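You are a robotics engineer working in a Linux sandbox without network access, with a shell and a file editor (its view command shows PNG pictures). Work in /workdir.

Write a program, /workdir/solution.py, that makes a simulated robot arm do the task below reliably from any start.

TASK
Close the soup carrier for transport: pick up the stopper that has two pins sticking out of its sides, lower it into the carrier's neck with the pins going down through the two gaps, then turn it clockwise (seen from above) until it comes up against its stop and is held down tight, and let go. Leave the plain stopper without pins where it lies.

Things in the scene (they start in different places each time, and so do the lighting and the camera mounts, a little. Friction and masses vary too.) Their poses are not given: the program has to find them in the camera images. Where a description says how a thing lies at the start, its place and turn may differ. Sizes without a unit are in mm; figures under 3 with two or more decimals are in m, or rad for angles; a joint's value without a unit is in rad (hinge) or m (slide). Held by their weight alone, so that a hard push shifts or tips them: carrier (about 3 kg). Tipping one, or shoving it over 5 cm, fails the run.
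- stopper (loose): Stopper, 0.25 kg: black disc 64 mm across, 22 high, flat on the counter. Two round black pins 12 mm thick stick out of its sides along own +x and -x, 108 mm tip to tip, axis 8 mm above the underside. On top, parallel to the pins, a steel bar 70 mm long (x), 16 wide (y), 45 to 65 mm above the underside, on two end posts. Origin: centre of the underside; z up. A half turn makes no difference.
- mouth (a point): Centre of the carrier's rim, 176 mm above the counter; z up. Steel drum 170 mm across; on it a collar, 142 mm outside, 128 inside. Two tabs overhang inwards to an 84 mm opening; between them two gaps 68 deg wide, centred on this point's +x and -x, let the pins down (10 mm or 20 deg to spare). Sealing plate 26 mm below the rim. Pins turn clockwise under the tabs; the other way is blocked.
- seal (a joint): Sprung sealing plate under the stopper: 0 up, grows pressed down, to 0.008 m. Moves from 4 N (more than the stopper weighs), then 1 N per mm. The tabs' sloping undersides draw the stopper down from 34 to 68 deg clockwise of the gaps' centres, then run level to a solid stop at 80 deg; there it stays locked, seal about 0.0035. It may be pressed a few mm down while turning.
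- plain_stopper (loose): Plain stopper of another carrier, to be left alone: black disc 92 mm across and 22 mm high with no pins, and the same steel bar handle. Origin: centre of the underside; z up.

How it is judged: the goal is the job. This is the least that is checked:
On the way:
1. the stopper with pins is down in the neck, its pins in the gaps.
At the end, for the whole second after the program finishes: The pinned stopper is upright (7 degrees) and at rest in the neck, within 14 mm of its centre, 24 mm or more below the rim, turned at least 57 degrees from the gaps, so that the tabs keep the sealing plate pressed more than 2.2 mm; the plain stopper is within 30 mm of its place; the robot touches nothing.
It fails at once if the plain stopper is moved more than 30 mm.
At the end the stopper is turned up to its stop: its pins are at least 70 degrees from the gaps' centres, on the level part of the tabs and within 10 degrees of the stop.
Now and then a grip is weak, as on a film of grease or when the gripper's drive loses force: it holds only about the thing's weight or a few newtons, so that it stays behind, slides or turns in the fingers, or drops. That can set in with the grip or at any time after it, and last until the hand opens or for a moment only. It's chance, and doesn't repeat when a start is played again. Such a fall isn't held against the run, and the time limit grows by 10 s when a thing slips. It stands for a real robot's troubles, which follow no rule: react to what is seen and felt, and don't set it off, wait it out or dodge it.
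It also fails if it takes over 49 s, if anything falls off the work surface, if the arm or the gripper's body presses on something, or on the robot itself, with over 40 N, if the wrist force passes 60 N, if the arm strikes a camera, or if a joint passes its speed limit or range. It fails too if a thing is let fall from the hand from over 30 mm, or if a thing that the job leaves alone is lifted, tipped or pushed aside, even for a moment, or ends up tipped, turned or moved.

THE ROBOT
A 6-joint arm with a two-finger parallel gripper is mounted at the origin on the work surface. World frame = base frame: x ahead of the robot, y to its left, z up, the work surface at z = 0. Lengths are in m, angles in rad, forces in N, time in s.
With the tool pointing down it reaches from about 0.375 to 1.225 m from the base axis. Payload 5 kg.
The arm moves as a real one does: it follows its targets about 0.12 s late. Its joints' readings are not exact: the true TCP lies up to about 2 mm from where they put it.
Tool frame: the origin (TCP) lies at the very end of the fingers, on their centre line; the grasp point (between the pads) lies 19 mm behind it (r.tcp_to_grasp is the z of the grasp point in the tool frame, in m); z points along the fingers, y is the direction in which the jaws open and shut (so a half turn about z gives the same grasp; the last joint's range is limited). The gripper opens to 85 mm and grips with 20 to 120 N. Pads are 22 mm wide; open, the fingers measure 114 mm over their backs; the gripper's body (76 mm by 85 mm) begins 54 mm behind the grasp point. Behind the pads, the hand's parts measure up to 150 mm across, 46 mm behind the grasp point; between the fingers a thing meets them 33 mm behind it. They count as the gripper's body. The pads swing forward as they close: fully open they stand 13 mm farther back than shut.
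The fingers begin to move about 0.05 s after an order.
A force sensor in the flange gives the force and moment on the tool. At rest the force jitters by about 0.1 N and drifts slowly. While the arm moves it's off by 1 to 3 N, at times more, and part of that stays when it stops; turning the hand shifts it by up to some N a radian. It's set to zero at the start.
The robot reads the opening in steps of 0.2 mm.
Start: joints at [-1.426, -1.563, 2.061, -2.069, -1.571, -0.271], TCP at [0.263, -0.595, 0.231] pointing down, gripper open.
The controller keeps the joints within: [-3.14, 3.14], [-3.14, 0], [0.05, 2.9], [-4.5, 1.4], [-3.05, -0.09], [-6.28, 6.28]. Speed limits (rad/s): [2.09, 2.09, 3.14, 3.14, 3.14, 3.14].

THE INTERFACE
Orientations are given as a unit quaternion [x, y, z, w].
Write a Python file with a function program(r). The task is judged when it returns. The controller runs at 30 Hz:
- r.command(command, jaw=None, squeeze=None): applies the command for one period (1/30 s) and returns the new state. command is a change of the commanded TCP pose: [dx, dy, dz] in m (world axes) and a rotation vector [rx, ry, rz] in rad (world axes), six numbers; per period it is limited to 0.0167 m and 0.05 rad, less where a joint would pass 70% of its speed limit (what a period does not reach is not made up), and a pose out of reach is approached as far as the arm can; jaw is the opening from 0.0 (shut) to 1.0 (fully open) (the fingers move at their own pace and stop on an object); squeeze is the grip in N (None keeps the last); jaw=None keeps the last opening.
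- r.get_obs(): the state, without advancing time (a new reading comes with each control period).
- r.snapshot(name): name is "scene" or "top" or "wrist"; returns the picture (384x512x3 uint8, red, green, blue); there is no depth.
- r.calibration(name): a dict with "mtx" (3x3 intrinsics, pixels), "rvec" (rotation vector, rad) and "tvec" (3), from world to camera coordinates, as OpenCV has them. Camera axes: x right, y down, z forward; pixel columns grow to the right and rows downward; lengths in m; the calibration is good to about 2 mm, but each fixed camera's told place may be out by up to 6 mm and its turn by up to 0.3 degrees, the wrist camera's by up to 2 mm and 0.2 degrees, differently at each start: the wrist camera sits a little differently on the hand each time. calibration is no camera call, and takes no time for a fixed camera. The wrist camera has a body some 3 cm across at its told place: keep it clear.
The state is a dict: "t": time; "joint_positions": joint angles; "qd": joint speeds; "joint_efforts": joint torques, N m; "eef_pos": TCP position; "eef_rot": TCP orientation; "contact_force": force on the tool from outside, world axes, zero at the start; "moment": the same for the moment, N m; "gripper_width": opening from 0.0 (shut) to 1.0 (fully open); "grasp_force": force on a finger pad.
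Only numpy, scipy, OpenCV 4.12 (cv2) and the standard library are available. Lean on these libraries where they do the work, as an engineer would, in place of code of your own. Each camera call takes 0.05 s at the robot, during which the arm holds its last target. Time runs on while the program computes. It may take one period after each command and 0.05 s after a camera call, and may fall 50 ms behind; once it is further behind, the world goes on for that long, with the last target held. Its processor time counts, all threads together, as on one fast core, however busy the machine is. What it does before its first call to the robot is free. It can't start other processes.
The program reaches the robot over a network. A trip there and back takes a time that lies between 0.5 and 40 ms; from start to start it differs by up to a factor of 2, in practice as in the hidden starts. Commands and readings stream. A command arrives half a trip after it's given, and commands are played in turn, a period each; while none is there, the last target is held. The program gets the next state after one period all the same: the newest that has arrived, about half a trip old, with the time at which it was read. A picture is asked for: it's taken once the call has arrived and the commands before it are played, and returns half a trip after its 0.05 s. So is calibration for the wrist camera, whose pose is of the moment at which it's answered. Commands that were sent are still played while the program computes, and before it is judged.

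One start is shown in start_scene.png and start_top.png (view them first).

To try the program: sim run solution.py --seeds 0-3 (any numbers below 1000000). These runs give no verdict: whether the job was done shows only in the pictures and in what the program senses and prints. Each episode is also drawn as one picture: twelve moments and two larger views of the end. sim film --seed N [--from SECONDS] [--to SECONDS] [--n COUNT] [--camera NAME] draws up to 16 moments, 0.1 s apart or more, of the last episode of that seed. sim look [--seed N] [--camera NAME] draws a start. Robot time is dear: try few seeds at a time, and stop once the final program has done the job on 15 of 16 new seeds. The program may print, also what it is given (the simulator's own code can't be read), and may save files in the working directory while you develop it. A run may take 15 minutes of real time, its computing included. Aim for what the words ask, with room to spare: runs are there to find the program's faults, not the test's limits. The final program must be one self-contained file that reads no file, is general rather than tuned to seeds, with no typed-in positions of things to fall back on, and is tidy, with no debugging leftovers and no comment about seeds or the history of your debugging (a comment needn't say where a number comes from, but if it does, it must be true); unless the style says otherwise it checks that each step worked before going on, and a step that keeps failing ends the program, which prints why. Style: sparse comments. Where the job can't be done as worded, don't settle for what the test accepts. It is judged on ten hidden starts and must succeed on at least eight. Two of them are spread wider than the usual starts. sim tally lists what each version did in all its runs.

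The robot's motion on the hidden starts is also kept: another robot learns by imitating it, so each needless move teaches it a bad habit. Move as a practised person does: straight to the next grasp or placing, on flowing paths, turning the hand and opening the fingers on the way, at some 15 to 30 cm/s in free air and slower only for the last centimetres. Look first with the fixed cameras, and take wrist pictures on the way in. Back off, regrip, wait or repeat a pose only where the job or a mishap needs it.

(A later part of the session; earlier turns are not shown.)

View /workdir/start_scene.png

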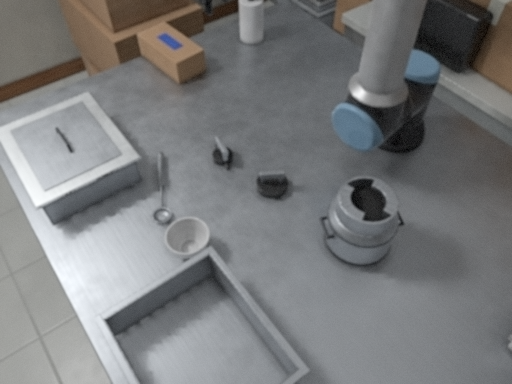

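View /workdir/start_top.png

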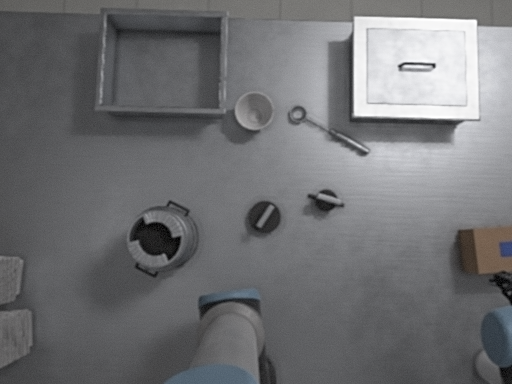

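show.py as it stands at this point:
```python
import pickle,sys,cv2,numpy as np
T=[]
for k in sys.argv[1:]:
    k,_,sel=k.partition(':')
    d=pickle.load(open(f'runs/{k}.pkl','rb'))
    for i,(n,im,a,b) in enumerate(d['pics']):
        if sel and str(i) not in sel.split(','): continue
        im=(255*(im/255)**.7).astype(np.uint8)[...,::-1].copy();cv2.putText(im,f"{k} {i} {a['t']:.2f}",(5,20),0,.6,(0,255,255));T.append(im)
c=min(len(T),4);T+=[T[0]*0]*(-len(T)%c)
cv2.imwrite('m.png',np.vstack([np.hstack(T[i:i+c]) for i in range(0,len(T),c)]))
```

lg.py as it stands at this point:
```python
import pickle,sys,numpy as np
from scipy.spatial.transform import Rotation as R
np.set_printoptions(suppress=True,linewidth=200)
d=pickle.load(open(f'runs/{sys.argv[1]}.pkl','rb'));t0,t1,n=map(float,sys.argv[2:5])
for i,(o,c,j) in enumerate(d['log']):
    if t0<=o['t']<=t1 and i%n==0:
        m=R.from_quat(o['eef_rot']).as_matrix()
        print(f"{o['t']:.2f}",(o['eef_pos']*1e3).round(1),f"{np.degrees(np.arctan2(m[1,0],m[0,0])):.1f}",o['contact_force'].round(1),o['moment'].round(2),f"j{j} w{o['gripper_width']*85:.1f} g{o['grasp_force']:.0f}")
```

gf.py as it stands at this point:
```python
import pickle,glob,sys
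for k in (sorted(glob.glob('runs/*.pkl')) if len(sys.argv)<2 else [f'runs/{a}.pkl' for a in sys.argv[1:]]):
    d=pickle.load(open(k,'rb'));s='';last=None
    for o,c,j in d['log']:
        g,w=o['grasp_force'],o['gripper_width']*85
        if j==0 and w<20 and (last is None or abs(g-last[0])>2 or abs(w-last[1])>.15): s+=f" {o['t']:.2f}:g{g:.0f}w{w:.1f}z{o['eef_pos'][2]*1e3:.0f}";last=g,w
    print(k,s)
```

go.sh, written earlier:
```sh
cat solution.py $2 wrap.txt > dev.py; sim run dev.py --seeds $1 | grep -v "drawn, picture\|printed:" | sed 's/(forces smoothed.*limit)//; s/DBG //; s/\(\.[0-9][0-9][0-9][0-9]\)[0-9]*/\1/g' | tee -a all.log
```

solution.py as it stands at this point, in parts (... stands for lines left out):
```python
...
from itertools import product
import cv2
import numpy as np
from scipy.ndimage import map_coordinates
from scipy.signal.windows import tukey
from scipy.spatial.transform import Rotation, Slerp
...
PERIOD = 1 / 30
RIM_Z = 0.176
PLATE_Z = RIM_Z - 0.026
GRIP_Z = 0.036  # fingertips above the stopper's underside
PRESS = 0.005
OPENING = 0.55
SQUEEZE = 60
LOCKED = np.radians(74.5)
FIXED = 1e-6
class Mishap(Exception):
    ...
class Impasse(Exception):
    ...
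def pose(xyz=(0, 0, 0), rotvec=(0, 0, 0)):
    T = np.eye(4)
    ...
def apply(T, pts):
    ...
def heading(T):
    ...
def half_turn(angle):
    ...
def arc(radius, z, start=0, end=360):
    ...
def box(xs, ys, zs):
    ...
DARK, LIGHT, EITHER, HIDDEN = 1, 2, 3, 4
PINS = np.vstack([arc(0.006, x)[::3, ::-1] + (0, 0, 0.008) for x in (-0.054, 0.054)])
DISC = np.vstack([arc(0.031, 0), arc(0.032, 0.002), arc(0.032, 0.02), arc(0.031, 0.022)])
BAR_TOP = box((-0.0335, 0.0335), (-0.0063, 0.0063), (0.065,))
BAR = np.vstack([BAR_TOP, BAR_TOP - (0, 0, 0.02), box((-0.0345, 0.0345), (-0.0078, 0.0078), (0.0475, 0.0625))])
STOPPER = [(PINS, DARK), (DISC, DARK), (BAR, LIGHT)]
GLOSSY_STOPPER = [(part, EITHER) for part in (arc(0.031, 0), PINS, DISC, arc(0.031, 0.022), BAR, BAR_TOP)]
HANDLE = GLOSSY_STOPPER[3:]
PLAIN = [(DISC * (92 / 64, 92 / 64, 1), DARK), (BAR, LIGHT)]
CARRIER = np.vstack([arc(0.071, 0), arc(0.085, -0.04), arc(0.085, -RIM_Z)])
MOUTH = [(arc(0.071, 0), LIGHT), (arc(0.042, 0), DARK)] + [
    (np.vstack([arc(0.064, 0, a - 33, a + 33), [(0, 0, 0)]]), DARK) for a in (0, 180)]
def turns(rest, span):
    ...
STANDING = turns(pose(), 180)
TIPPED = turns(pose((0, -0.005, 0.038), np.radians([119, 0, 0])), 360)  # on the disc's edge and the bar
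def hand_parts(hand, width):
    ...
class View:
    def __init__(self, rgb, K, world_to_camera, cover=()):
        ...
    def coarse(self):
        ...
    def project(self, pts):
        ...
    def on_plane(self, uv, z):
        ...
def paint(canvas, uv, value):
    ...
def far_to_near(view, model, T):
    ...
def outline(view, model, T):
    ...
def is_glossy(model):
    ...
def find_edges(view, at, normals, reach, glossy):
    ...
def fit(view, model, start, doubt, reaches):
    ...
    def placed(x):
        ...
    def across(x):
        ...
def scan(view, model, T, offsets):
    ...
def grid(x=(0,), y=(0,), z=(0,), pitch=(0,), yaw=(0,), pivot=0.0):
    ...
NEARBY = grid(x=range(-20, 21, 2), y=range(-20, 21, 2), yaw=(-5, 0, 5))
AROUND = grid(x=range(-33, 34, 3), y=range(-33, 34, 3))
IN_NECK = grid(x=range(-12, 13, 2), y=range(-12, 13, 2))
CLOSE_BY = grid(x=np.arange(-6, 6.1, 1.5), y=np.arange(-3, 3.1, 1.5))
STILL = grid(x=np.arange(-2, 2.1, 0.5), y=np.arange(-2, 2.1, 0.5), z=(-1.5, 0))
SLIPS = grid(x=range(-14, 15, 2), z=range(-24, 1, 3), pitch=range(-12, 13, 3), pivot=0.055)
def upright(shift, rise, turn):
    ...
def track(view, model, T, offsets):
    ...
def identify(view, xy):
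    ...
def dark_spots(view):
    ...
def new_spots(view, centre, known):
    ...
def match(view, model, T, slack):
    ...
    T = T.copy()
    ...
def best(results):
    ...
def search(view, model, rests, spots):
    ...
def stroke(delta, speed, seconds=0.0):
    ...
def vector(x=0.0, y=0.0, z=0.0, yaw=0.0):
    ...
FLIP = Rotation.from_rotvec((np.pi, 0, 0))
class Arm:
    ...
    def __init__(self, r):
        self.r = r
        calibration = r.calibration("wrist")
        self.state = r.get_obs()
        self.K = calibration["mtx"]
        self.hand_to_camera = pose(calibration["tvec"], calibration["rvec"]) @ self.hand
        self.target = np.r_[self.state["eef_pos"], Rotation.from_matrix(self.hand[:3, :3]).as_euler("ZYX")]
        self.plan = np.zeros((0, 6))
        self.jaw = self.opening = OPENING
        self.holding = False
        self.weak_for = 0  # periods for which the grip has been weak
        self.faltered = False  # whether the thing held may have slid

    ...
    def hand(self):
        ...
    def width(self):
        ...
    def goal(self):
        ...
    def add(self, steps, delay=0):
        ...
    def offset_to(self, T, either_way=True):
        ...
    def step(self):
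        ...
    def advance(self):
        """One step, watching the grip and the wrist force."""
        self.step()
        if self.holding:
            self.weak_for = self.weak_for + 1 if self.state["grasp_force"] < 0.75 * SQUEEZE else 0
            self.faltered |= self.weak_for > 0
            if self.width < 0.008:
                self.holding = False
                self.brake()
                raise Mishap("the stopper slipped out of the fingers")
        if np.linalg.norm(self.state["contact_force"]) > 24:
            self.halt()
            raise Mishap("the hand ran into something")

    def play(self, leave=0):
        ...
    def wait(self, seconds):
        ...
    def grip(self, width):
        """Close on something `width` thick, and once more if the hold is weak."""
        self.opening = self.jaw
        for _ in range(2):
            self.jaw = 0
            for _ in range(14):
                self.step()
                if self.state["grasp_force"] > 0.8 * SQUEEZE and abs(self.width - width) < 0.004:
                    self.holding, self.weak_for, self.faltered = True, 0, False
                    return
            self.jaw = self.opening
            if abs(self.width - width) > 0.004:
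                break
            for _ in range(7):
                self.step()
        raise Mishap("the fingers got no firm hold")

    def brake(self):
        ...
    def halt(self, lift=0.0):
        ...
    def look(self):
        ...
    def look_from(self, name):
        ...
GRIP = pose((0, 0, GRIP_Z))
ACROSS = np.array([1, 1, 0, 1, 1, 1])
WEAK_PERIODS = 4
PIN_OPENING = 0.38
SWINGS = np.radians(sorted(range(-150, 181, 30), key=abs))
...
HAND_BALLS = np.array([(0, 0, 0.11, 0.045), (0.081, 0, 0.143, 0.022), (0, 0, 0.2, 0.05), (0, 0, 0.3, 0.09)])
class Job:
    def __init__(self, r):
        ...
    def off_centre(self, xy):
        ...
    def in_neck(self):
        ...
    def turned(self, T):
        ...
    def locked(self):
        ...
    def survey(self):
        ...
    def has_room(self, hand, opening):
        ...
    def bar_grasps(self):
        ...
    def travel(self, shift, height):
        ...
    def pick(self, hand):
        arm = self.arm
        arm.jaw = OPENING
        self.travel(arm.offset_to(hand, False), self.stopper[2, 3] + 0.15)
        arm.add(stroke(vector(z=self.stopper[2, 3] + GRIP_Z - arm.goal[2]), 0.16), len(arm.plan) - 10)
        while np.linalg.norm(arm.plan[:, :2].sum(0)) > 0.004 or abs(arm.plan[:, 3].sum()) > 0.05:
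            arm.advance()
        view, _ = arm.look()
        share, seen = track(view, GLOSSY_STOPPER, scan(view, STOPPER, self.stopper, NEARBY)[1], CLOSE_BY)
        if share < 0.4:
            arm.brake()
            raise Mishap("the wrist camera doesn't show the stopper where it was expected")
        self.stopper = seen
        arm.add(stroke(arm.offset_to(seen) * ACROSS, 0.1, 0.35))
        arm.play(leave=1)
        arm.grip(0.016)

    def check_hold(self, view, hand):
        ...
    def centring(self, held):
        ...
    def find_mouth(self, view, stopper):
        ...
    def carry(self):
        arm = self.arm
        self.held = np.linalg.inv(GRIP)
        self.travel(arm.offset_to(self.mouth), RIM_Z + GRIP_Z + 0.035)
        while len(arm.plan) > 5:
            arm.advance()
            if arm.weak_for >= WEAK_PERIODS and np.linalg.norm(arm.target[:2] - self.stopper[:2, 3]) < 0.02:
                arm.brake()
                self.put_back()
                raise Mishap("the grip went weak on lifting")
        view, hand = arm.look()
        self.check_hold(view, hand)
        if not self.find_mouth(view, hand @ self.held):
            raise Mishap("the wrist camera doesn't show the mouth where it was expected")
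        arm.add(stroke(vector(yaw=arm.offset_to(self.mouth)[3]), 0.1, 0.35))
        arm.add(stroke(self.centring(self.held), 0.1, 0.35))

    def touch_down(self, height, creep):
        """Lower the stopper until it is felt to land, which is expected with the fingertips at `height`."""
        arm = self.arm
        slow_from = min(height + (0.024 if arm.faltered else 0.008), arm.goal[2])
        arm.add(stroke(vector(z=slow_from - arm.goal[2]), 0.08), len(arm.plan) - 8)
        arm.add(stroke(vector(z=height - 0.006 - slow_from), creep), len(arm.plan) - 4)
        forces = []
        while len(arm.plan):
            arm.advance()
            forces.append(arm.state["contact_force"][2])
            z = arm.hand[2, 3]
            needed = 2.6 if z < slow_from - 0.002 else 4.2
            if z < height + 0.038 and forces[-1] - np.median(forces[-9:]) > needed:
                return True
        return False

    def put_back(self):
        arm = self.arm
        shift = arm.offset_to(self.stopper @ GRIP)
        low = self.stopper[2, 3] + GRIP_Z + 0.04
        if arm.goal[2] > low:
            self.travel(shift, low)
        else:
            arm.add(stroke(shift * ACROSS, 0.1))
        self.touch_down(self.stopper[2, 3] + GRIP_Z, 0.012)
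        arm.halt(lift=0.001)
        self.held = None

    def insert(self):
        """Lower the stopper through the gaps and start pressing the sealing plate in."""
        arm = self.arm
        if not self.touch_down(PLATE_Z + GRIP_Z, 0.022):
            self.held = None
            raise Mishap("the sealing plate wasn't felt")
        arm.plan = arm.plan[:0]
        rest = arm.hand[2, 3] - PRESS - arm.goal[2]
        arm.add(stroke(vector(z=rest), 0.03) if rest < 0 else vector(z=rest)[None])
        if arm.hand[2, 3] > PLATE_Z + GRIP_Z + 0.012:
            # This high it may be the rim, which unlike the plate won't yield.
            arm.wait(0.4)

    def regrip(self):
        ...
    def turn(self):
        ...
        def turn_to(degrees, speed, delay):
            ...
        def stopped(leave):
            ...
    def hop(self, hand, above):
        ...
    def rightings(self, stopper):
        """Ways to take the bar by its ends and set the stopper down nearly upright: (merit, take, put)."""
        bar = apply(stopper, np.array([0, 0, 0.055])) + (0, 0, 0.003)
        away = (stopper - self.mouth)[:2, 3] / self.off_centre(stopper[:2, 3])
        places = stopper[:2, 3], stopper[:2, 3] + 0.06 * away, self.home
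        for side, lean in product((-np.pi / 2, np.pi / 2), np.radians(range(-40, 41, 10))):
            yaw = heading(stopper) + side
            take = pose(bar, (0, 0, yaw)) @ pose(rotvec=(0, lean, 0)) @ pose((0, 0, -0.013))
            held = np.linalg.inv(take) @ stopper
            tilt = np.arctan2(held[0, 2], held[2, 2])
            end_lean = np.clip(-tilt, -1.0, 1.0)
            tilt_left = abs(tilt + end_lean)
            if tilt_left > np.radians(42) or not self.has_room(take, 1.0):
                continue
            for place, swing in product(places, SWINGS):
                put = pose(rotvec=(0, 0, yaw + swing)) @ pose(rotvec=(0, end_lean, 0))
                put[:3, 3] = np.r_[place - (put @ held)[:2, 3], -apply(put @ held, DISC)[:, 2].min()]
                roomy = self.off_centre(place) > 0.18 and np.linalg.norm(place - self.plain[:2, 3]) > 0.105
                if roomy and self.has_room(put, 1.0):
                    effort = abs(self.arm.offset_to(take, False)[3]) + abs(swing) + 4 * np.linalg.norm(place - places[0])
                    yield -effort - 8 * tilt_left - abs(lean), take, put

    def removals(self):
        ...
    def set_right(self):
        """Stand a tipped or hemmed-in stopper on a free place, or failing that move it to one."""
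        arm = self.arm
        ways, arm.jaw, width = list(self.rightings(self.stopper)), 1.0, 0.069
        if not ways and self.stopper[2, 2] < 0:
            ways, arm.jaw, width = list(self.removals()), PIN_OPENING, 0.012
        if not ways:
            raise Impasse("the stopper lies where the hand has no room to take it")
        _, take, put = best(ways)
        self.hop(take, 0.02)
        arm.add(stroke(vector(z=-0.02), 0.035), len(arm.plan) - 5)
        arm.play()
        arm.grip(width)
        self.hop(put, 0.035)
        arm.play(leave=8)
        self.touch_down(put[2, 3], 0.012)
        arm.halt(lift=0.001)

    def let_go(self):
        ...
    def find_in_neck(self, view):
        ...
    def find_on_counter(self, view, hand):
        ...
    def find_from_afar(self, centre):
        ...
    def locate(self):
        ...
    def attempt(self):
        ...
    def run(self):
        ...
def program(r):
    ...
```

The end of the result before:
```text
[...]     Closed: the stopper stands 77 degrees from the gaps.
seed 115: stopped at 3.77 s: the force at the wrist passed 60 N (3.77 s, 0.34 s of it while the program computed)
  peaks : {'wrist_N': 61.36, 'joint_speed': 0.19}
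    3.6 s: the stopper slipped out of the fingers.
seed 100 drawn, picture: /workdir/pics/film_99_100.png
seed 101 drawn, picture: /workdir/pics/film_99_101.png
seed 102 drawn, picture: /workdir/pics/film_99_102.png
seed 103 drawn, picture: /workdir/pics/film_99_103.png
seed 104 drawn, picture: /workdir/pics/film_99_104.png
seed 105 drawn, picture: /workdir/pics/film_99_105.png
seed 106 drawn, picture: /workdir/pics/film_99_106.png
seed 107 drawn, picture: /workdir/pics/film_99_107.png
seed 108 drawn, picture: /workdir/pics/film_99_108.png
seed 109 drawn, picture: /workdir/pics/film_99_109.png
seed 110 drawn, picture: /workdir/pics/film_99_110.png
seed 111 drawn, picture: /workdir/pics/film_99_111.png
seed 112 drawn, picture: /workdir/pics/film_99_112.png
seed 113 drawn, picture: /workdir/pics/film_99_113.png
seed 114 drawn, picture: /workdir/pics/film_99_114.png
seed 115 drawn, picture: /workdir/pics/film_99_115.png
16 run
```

```bash
cd /workdir; sim film --seed 115 --from 2.9 --to 3.8 --n 10 --camera wrist; sim film --seed 115 --from 2.9 --to 3.8 --n 10 --camera scene
```

View /workdir/pics/film_99_115.png

```text
picture: /workdir/pics/part_2_115.png
picture: /workdir/pics/part_3_115.png
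```

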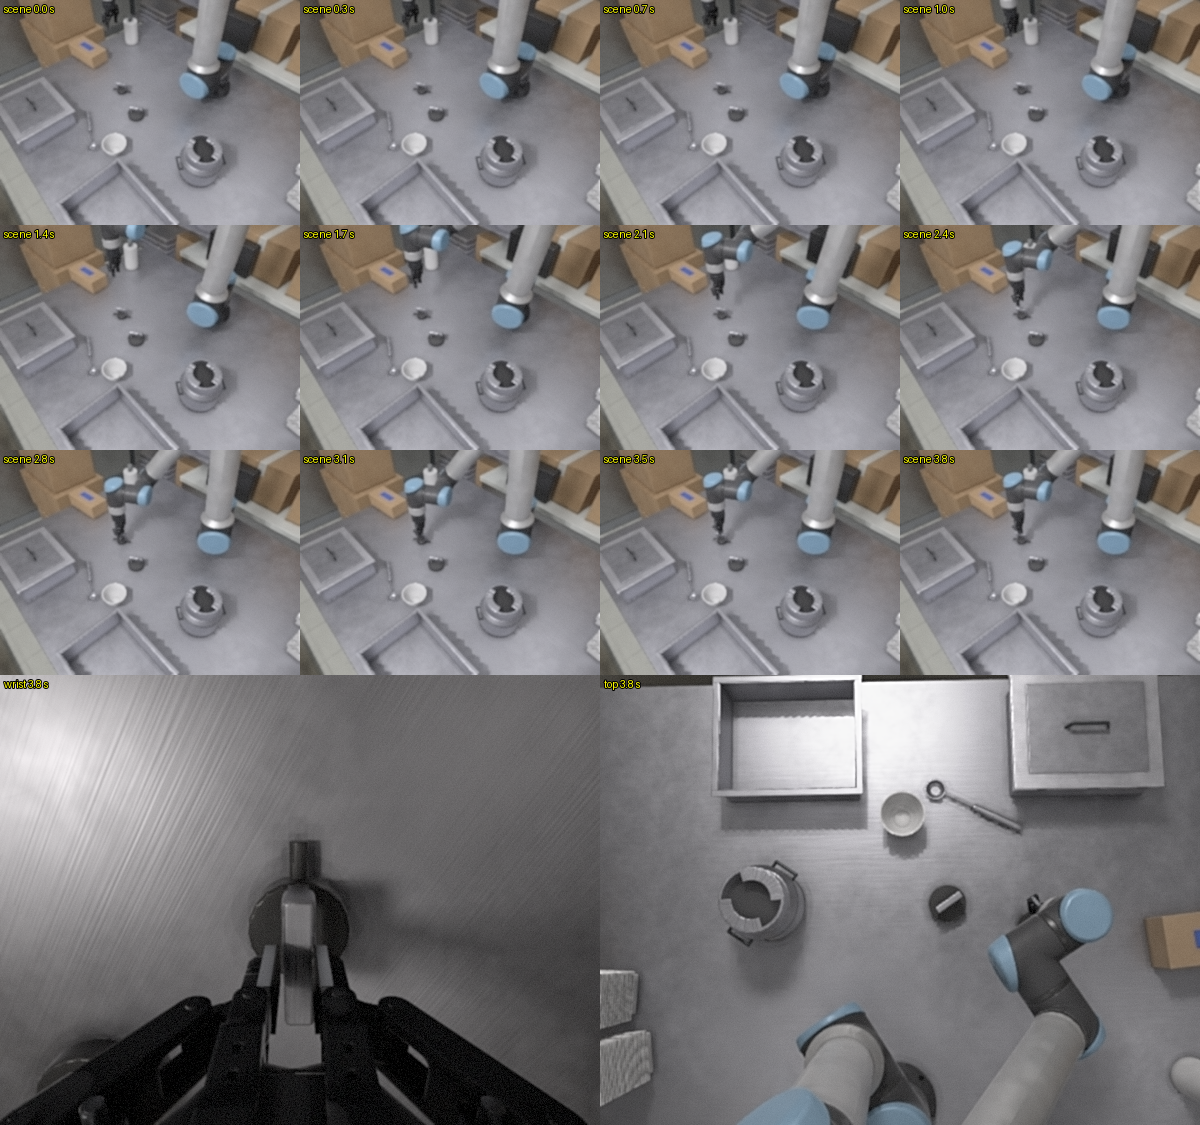

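```bash
cd /workdir; python3 - <<'E'
s=open('solution.py').read()
def rep(a,b):
    global s
    assert a in s,a
    s=s.replace(a,b)
rep('''            if self.width < 0.008:
                self.holding = False
                self.brake()
''','''            if self.width < self.held_width - 0.002 and self.state["grasp_force"] < 5 or self.width < 0.006:
                self.holding, self.jaw = False, self.opening
                if self.plan[:10, 2].sum() < 0:
                    self.halt(lift=0.012)  # or the shut fingers would land on it
                else:
                    self.brake()
''')
rep("        self.holding = False\n        self.weak_for","        self.holding = False\n        self.held_width = 0.0\n        self.weak_for")
rep("self.holding, self.weak_for, self.faltered = True, 0, False","self.holding, self.held_width, self.weak_for, self.faltered = True, self.width, 0, False")
rep("                arm.brake()\n                self.put_back()","                arm.brake()\n                arm.wait(0.45)\n                self.put_back()")
rep("def touch_down(self, height, creep):","def touch_down(self, height, speed, creep):")
rep("slow_from - arm.goal[2]), 0.08)","slow_from - arm.goal[2]), speed)")
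rep("PLATE_Z + GRIP_Z, 0.022)","PLATE_Z + GRIP_Z, 0.08, 0.022)")
rep("+ GRIP_Z, 0.012)","+ GRIP_Z, 0.04, 0.012)");rep("put[2, 3], 0.012)","put[2, 3], 0.06, 0.012)")
rep("low = self.stopper[2, 3] + GRIP_Z + 0.04","low = self.stopper[2, 3] + GRIP_Z + 0.06")
rep("""                    effort = abs(self.arm.offset_to(take, False)[3]) + abs(swing) + 4 * np.linalg.norm(place - places[0])
                    yield -effort - 8 * tilt_left - abs(lean), take, put""","""                    turning = abs(self.arm.offset_to(take, False)[3]) + abs(swing) + abs(lean)
                    yield -turning - 4 * np.linalg.norm(place - places[0]) - 8 * tilt_left, take, put""")
open('solution.py','w').write(s)
E
cat > stay.txt <<'E'

_orig=program
def program(r):
    k=int(abs(r.calibration('top')['tvec'][0])*1e7)
    mode={412516:'stay',238272:'stay_late',13564:'lose_descending',317306:'lose_neck',64708:'lift'}[k]
    print('MODE',mode)
    class P:
        t0=None;t1=None;done=False;top=0
        def __getattr__(s,n): return getattr(r,n)
        def command(s,c,jaw=None,squeeze=None):
            o=r.get_obs();z=o['eef_pos'][2];s.top=max(s.top,z) if s.t0 else 0
            if s.t0 is None and o['grasp_force']>30: s.t0=o['t']
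            dt=o['t']-s.t0 if s.t0 else -1
            if s.t0 and jaw>0: s.done=True
            weak=False
            if not s.done:
                if mode=='stay' and dt>.05 and s.top<.066: jaw=.192
                if mode=='stay_late' and dt>.22 and s.top<.066: jaw=.192
                weak=mode in('lose_descending','lift') and dt>.35
                if s.t1 is None and (mode=='lose_descending' and dt>1 and z<s.top-.002 or mode=='lose_neck' and dt>2 and z<.236): s.t1=o['t'];print('loosen at z',z)
                if s.t1 and o['t']-s.t1<.12: jaw=.192
            o=dict(r.command(c,jaw=jaw,squeeze=squeeze))
            if weak: o['grasp_force']*=.55
            return o
    _orig(P())
E
mv runs/* old; sh go.sh 20-24 stay.txt
```

```text
seed 20: ran (15.12 s, 0.75 s of it while the program computed)
  peaks : {'wrist_N': 6.08, 'joint_speed': 0.33}
    MODE stay
    4.5 s: the stopper slipped out of the fingers.
    Closed: the stopper stands 77 degrees from the gaps.
    KEY 412516_983
seed 21: ran (22.57 s, 1.29 s of it while the program computed)
  peaks : {'wrist_N': 6.12, 'joint_speed': 0.41}
    MODE stay_late
    4.8 s: the stopper slipped out of the fingers.
    11.2 s: the grip went weak on lifting.
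    Closed: the stopper stands 77 degrees from the gaps.
    KEY 238272_869
seed 22: ran (43.35 s, 4.87 s of it while the program computed)
  peaks : {'wrist_N': 21.34, 'joint_speed': 0.63}
    MODE lose_descending
    loosen at z 0.1177
    5.3 s: the stopper slipped out of the fingers.
    Giving up: the stopper is neither seated in the neck nor to be seen on the counter.
    KEY 13564_914
seed 23: ran (13.35 s, 0.54 s of it while the program computed)
  peaks : {'wrist_N': 6.67, 'joint_speed': 0.33}
    MODE lose_neck
    loosen at z 0.2348
    6.8 s: the stopper slipped out of the fingers.
    Closed: the stopper stands 76 degrees from the gaps.
    KEY 317306_313
seed 24: ran (21.98 s, 0.81 s of it while the program computed)
  peaks : {'wrist_N': 12.47, 'joint_speed': 0.4}
    MODE lift
    7.8 s: the grip went weak on lifting.
    11.0 s: the stopper slipped out of the fingers.
    Closed: the stopper stands 77 degrees from the gaps.
    KEY 64708_956
5 run
```

```bash
cd /workdir; python3 show.py 13564_914; python3 lg.py 13564_914 4 6.2 3
```

View /workdir/m.png

```text
4.09 [ 469.5 -136.7   39.8] -106.8 [-0.   0.2 -3.7] [0.01 0.01 0.  ] j0 w14.9 g58
4.19 [ 469.5 -136.7   50.6] -106.8 [-0.2  0.5 -3.6] [0.02 0.   0.01] j0 w14.9 g58
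4.29 [ 469.7 -136.8   66.9] -106.8 [-1.   1.1 -3.2] [ 0.02 -0.01  0.02] j0 w14.9 g58
4.39 [ 469.9 -136.2   84.8] -106.9 [-0.8 -0.2 -3. ] [-0.09  0.03 -0.  ] j0 w14.9 g58
4.49 [ 470.5 -131.9  102. ] -107.3 [-1.   1.3 -2.3] [ 0.01 -0.01 -0.01] j0 w14.9 g58
4.59 [ 471.  -126.9  114.1] -107.7 [-0.3  0.9 -1.5] [0.11 0.   0.  ] j0 w14.9 g58
4.69 [ 471.1 -124.5  119.1] -107.9 [-0.2  0.9 -2. ] [ 0.06  0.01 -0.01] j0 w14.9 g58
4.79 [ 471.  -123.9  120.1] -107.9 [-0.5  0.2 -4.5] [-0.14 -0.01  0.  ] j0 w14.7 g65
4.89 [ 470.9 -123.8  120.1] -107.9 [-0.1  0.8 -2.4] [0.05 0.01 0.02] j0 w14.7 g65
4.99 [ 470.8 -125.   119.1] -107.8 [-0.1  2.3 -1.7] [ 0.17 -0.01  0.01] j0 w14.7 g65
5.09 [ 470.6 -130.2  112.6] -107.4 [ 0.2  1.2 -1. ] [-0.   -0.01  0.  ] j0.192 w14.7 g66
5.19 [ 470.2 -135.1  100.4] -107.0 [-1.3  0.  -0.6] [-0.08 -0.01  0.01] j0 w16.3 g0
5.29 [ 469.8 -136.6   90.4] -106.9 [-0.4  0.2 -1.1] [-0.02 -0.01 -0.01] j0.55 w8.0 g0
5.39 [ 469.1 -136.1   93.3] -106.9 [-0.1  1.  -0.3] [0.1  0.07 0.01] j0.55 w11.3 g0
5.49 [ 470.1 -136.5  102.9] -106.9 [0.3 1.  1.2] [0.02 0.   0.02] j0.55 w26.3 g0
5.59 [ 470.1 -136.5  105. ] -106.9 [-0.2  0.9 -0.3] [ 0.02  0.   -0.  ] j0.55 w41.2 g0
5.69 [ 469.8 -136.3  107.2] -106.9 [-0.8  0.1 -0.7] [ 0.02  0.01 -0.02] j0.55 w46.8 g0
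5.79 [ 469.7 -136.2  115.2] -106.9 [-0.9  1.5 -1. ] [0.03 0.01 0.01] j0.55 w46.8 g0
5.89 [ 469.9 -136.3  128.6] -106.9 [ 0.2  0.5 -0.2] [ 0.04  0.02 -0.  ] j0.55 w46.8 g0
6.20 [ 470.  -136.4  149. ] -106.9 [-0.3  0.7 -0.2] [0.03 0.   0.01] j0.55 w46.8 g0
```

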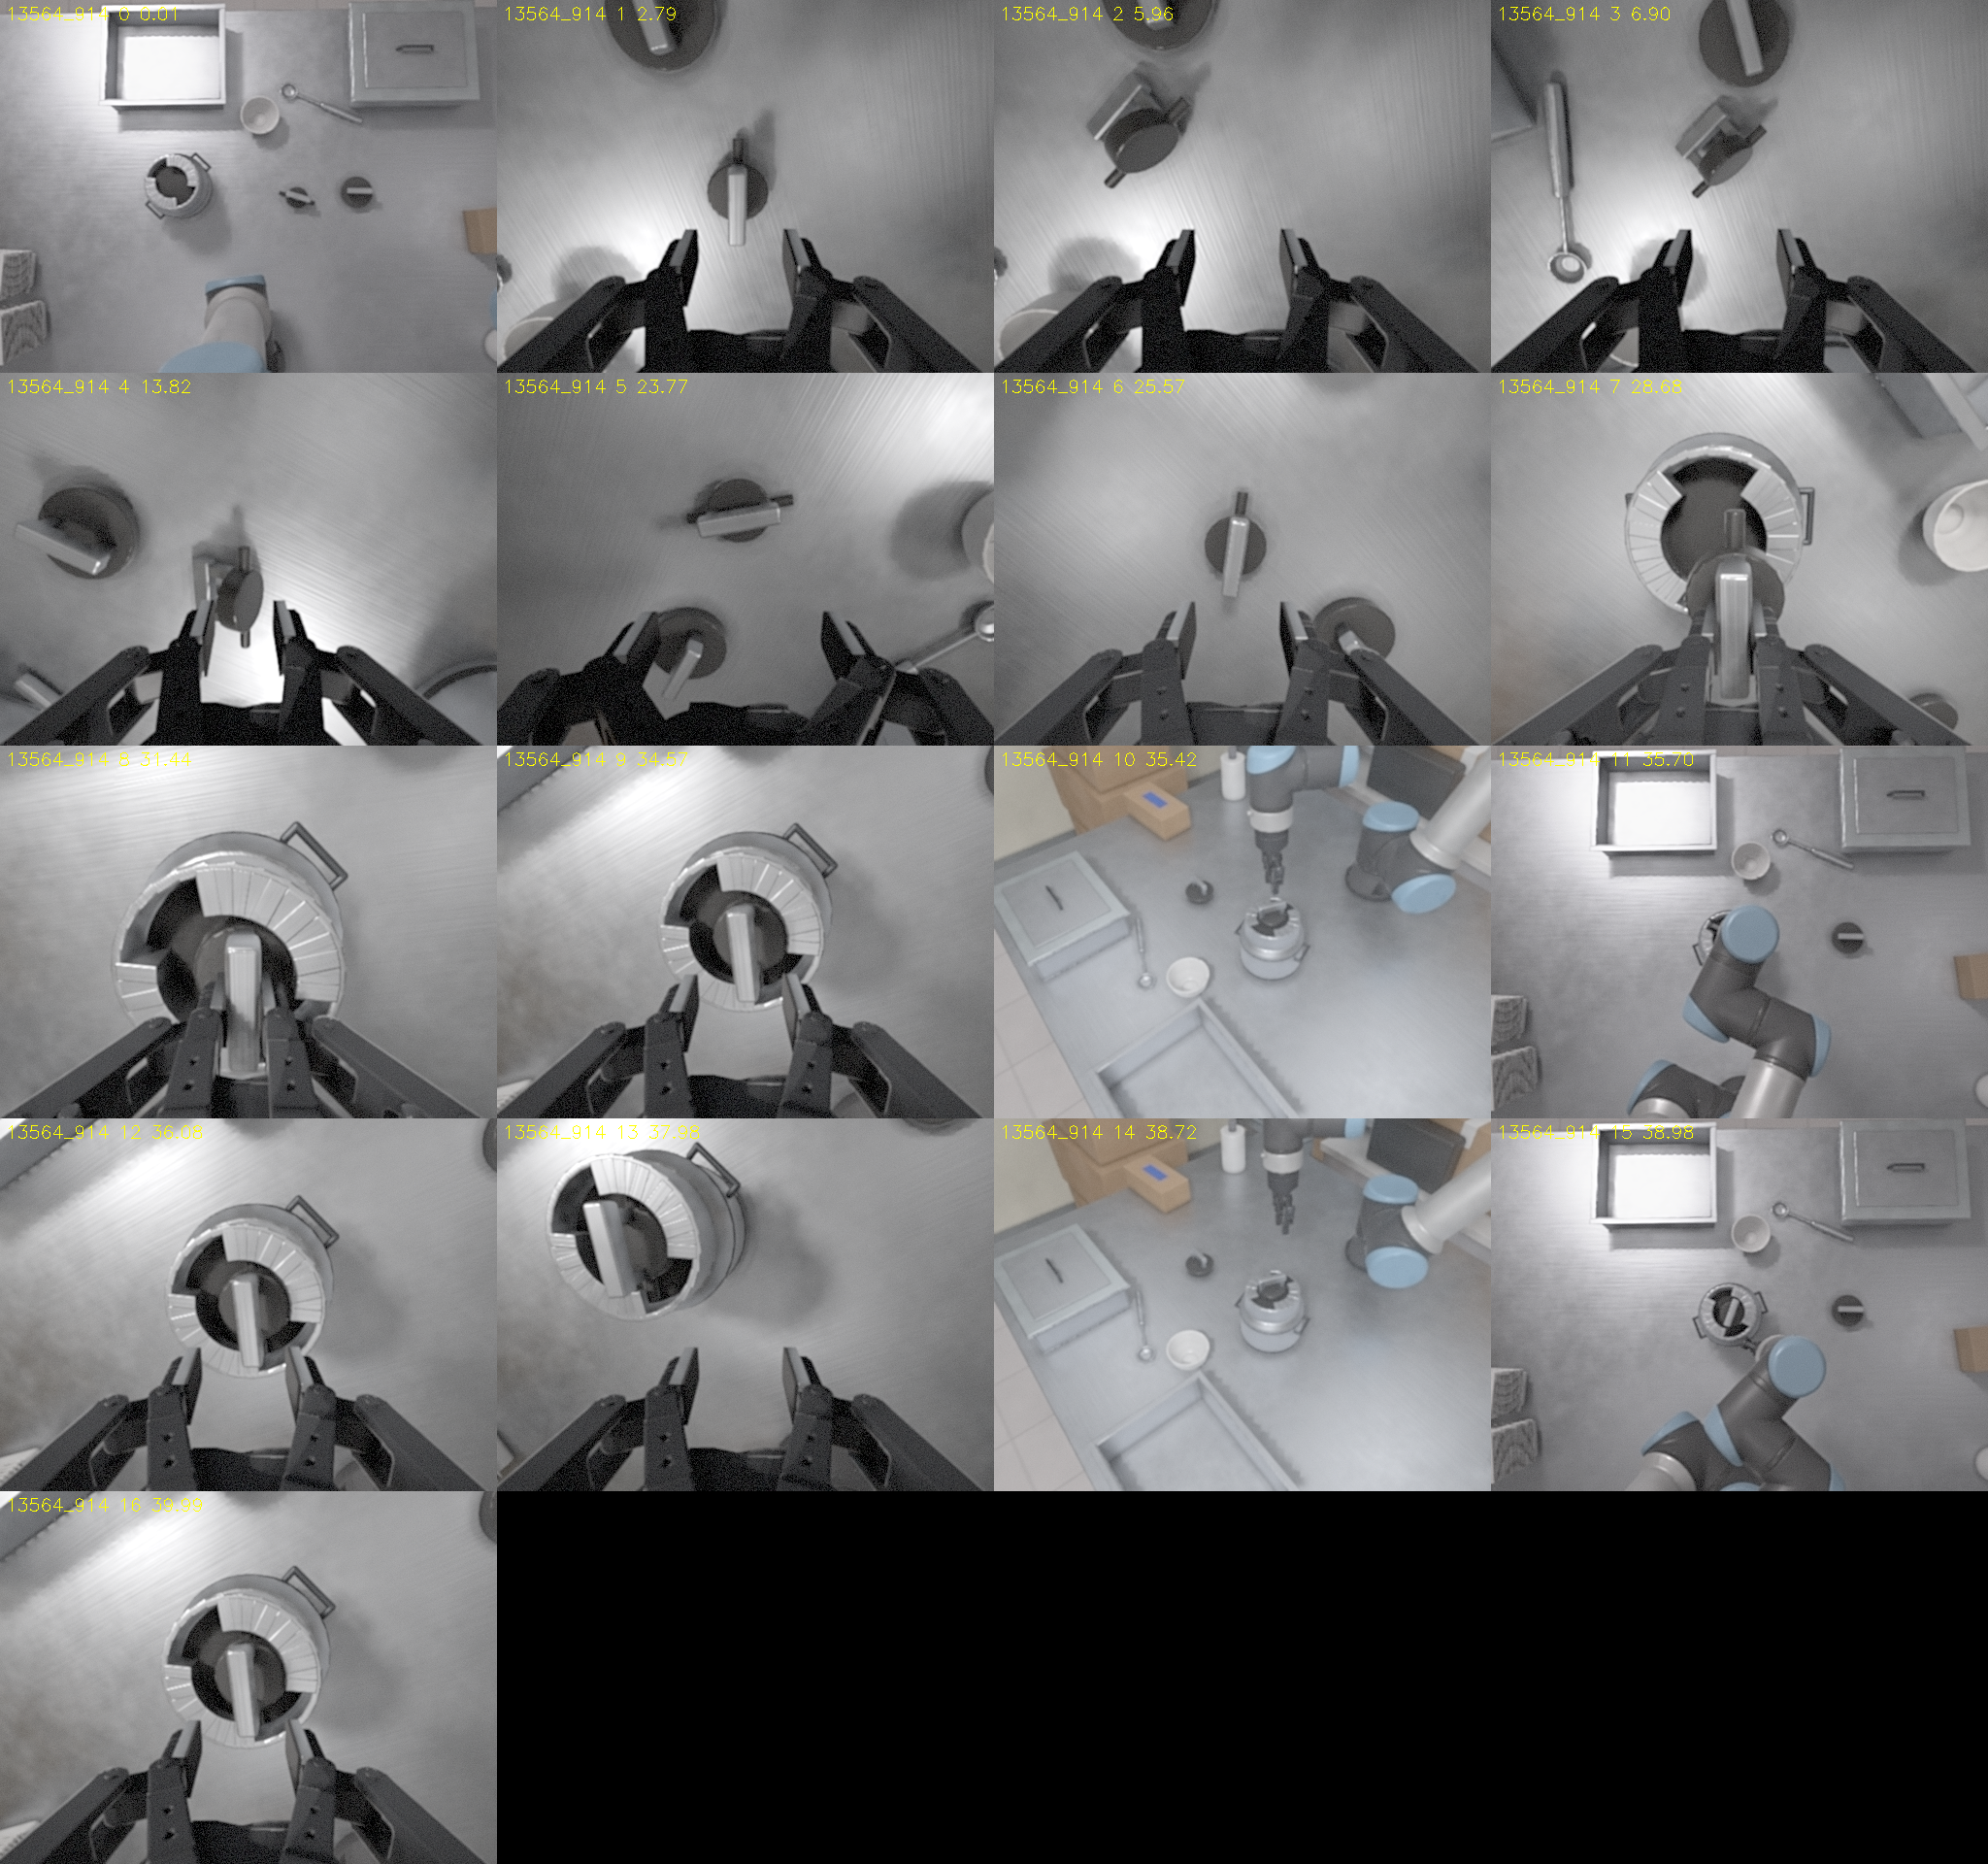

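```bash
cd /workdir; python3 gf.py 13564_914 | cut -c1-900;  python3 lg.py 13564_914 29.2 33.6 2; python3 show.py 13564_914:7,8
```

```text
runs/13564_914.pkl  3.83:g0w18.5z36 3.86:g60w14.9z36 4.72:g28w15.5z120 4.76:g23w15.5z120 4.79:g65w14.7z120 5.19:g0w16.3z100 5.26:g0w12.7z93 9.76:g0w19.1z24 9.79:g0w14.1z24 9.82:g52w9.6z24 9.86:g59w9.4z24 26.71:g0w18.5z36 26.74:g60w15.1z36 31.18:g61w14.9z181
29.21 [500.4 196.3 232.4] 46.4 [ 1.4 -0.3 -1.6] [ 0.03 -0.06 -0.05] j0 w15.1 g58
29.27 [500.5 196.4 227.4] 46.5 [ 1.8 -0.2 -2.3] [ 0.04 -0.06 -0.07] j0 w15.1 g58
29.34 [500.4 196.5 222.3] 46.5 [ 1.7 -0.  -1.9] [ 0.03 -0.05 -0.07] j0 w15.1 g58
29.41 [500.4 196.4 217.3] 46.5 [ 1.8 -0.7 -1.4] [ 0.01 -0.06 -0.06] j0 w15.1 g58
29.48 [500.4 196.4 212.3] 46.5 [ 1.6 -0.7 -2.2] [ 0.03 -0.04 -0.07] j0 w15.1 g58
29.54 [500.4 196.5 207.3] 46.5 [ 1.7  0.1 -2.1] [ 0.01 -0.05 -0.06] j0 w15.1 g58
29.61 [500.5 196.5 202.1] 46.5 [ 2.  -0.2 -2.6] [ 0.03 -0.06 -0.06] j0 w15.1 g58
29.68 [500.4 196.5 196.8] 46.5 [ 2.1 -0.1 -3. ] [ 0.02 -0.06 -0.05] j0 w15.1 g58
29.74 [500.3 196.5 192.9] 46.5 [ 1.9  0.5 -2.6] [ 0.02 -0.05 -0.06] j0 w15.1 g58
29.81 [500.3 196.4 190.6] 46.5 [ 1.2  0.1 -1.9] [ 0.03 -0.05 -0.08] j0 w15.1 g58
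29.88 [500.3 196.4 189.1] 46.5 [ 1.1 -0.2 -2. ] [ 0.01 -0.06 -0.05] j0 w15.1 g58
29.94 [500.4 196.4 187.7] 46.5 [ 1.5  0.1 -2.1] [ 0.02 -0.02 -0.06] j0 w15.1 g58
30.01 [500.4 196.4 186.3] 46.5 [ 1.5  0.3 -2.1] [ 0.02 -0.05 -0.06] j0 w15.1 g58
30.07 [500.4 196.5 185.1] 46.5 [-0.3 -0.5  2.6] [ 0.03  0.58 -0.06] j0 w15.1 g59
30.14 [500.5 196.5 184. ] 46.5 [-1.   0.1  3.1] [ 0.01  0.73 -0.05] j0 w15.1 g59
30.21 [500.5 196.5 183. ] 46.4 [-1.4 -0.2  4.6] [ 0.01  0.78 -0.05] j0 w15.1 g59
30.27 [500.6 196.5 182. ] 46.0 [-0.2  0.5  5.2] [ 0.27  0.44 -0.03] j0 w15.1 g59
30.34 [500.8 196.5 181.4] 45.1 [1.3 1.4 6.1] [ 0.44 -0.03  0.  ] j0 w15.1 g60
30.41 [501.  196.5 181.2] 43.2 [2.1 1.3 6.3] [ 0.38 -0.3   0.01] j0 w15.1 g60
30.48 [501.1 196.5 181.2] 40.6 [2.2 0.8 6.6] [ 0.31 -0.38  0.02] j0 w15.1 g60
30.54 [501.1 196.5 181.2] 37.3 [2.4 1.  6.2] [ 0.26 -0.4   0.01] j0 w15.1 g60
30.61 [501.1 196.4 181.2] 33.6 [2.5 0.2 5.5] [ 0.25 -0.35  0.02] j0 w15.1 g60
30.68 [501.1 196.4 181.2] 29.9 [2.3 0.5 6.3] [ 0.26 -0.35  0.01] j0 w15.1 g60
30.74 [501.1 196.4 181.2] 26.1 [1.7 0.3 6.3] [ 0.24 -0.3   0.03] j0 w15.1 g60
30.81 [501.1 196.4 181.2] 22.2 [1.3 0.4 5.8] [ 0.24 -0.31  0.03] j0 w15.1 g60
30.88 [501.1 196.3 181.2] 18.4 [1.4 0.2 6. ] [ 0.24 -0.31  0.02] j0 w15.1 g60
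30.94 [501.1 196.3 181.2] 14.6 [ 1.3 -0.3  5.6] [ 0.28 -0.29  0.01] j0 w15.1 g60
31.01 [501.1 196.2 181.2] 10.8 [1.1 0.1 5.8] [ 0.24 -0.31  0.02] j0 w15.1 g60
31.07 [501.2 196.  181.2] 7.0 [2.  3.5 6.3] [ 0.92 -0.38  0.03] j0 w15.1 g60
31.14 [501.3 191.2 181.2] 3.6 [0.5 6.4 6.1] [ 1.68 -0.15 -0.01] j0 w15.1 g60
31.21 [501.3 179.8 181.3] 0.8 [ 2.3 17.6  4. ] [ 5.24 -0.5   0.04] j0 w14.9 g60
31.27 [500.8 163.4 181.2] -1.8 [0.3 2.3 6.9] [ 0.88 -0.15  0.  ] j0 w14.9 g60
31.34 [499.9 147.  181.3] -4.1 [3.1 4.8 7.7] [ 1.16 -0.29 -0.01] j0 w14.9 g61
31.41 [498.3 131.5 181.4] -6.4 [2.8 2.5 8.2] [ 0.79 -0.33 -0.02] j0 w14.9 g61
31.53 [495.3 111.3 181.4] -9.4 [ 1.1 -0.9  8.6] [-0.24 -0.1  -0.03] j0 w14.9 g61
31.60 [494.5 106.7 181.4] -10.1 [2.6 6.5 9.2] [ 1.77 -0.43  0.02] j0 w14.9 g61
31.67 [493.7 102.6 181.4] -10.7 [2.4 7.3 8.8] [ 1.86 -0.47  0.02] j0 w14.9 g61
31.73 [492.6  97.5 181.5] -11.5 [2.5 6.2 9. ] [ 1.78 -0.48  0.01] j0 w14.9 g61
31.80 [491.3  91.6 181.5] -12.4 [2.6 6.  9. ] [ 1.63 -0.5   0.01] j0 w14.9 g61
31.87 [489.8  85.5 181.5] -13.4 [2.3 5.4 8.8] [ 1.57 -0.49  0.03] j0 w14.9 g61
31.93 [488.2  79.3 181.5] -14.4 [2.4 5.9 8.3] [ 1.7  -0.56  0.01] j0 w14.9 g61
32.00 [486.4  73.  181.5] -15.4 [2.4 4.6 8.6] [ 1.28 -0.47  0.02] j0 w14.9 g61
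32.07 [484.9  67.7 181.5] -16.2 [1.7 3.5 9.2] [ 1.01 -0.39  0.02] j0 w14.9 g61
32.13 [483.9  64.3 181.5] -16.8 [2.9 4.8 9.1] [ 1.38 -0.53 -0.  ] j0 w14.9 g61
32.20 [483.2  61.9 181.6] -17.2 [3.  5.4 9.3] [ 1.51 -0.55  0.02] j0 w14.9 g61
32.27 [482.5  59.8 181.6] -17.5 [3.2 5.2 9.1] [ 1.56 -0.6   0.  ] j0 w14.9 g61
32.33 [481.9  57.9 181.6] -17.9 [3.2 5.3 9.5] [ 1.6  -0.66  0.02] j0 w14.9 g61
32.40 [481.2  56.  181.6] -18.2 [3.2 5.5 9.5] [ 1.58 -0.63  0.03] j0 w14.9 g61
32.47 [480.5  54.  181.6] -18.5 [2.9 5.6 9.7] [ 1.56 -0.64  0.02] j0 w14.9 g61
32.53 [479.9  52.1 181.6] -18.8 [ 2.9  6.  10.5] [ 1.59 -0.63  0.04] j0 w14.9 g61
32.60 [479.2  50.2 181.6] -19.2 [3.  5.5 9.7] [ 1.59 -0.68  0.04] j0 w14.9 g61
32.67 [478.5  48.3 181.6] -19.5 [2.9 5.5 9.9] [ 1.58 -0.69  0.04] j0 w14.9 g61
32.73 [477.8  46.4 181.6] -19.8 [2.8 5.9 9.8] [ 1.6  -0.69  0.03] j0 w14.9 g61
32.80 [477.1  44.5 181.6] -20.1 [2.9 5.7 9.8] [ 1.6  -0.71  0.03] j0 w14.9 g61
32.87 [476.4  42.6 181.6] -20.5 [ 2.6  5.9 10. ] [ 1.59 -0.7   0.03] j0 w14.9 g61
32.93 [475.7  40.7 181.6] -20.8 [3.4 6.1 9.5] [ 1.54 -0.71  0.01] j0 w14.9 g61
33.00 [474.9  38.8 181.6] -21.1 [3.4 5.7 9.7] [ 1.59 -0.71  0.03] j0 w14.9 g61
33.07 [474.2  37.  181.6] -21.5 [ 3.8  5.3 10. ] [ 1.56 -0.72  0.02] j0 w14.9 g61
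33.13 [473.4  35.1 181.6] -21.8 [ 3.   5.8 10.1] [ 1.57 -0.74  0.02] j0 w14.9 g61
33.20 [472.6  33.3 181.6] -22.1 [ 2.7  5.6 10.1] [ 1.57 -0.75  0.02] j0 w14.9 g61
33.27 [471.9  31.4 181.7] -22.4 [3.5 5.9 9.9] [ 1.58 -0.76  0.03] j0 w14.9 g61
33.33 [471.1  29.5 181.6] -22.8 [ 3.4  5.7 10.1] [ 1.56 -0.77  0.04] j0 w14.9 g61
33.40 [470.3  27.7 181.7] -23.1 [ 3.8  5.4 10.1] [ 1.59 -0.77  0.03] j0 w14.9 g61
33.47 [469.5  25.9 181.7] -23.4 [3.6 6.1 9.5] [ 1.55 -0.77  0.05] j0 w14.9 g61
33.53 [468.7  24.  181.7] -23.8 [3.4 6.2 9.8] [ 1.57 -0.78  0.04] j0 w14.9 g61
33.60 [467.9  22.2 181.7] -24.1 [ 3.8  5.8 10.2] [ 1.56 -0.82  0.02] j0 w14.9 g61
```

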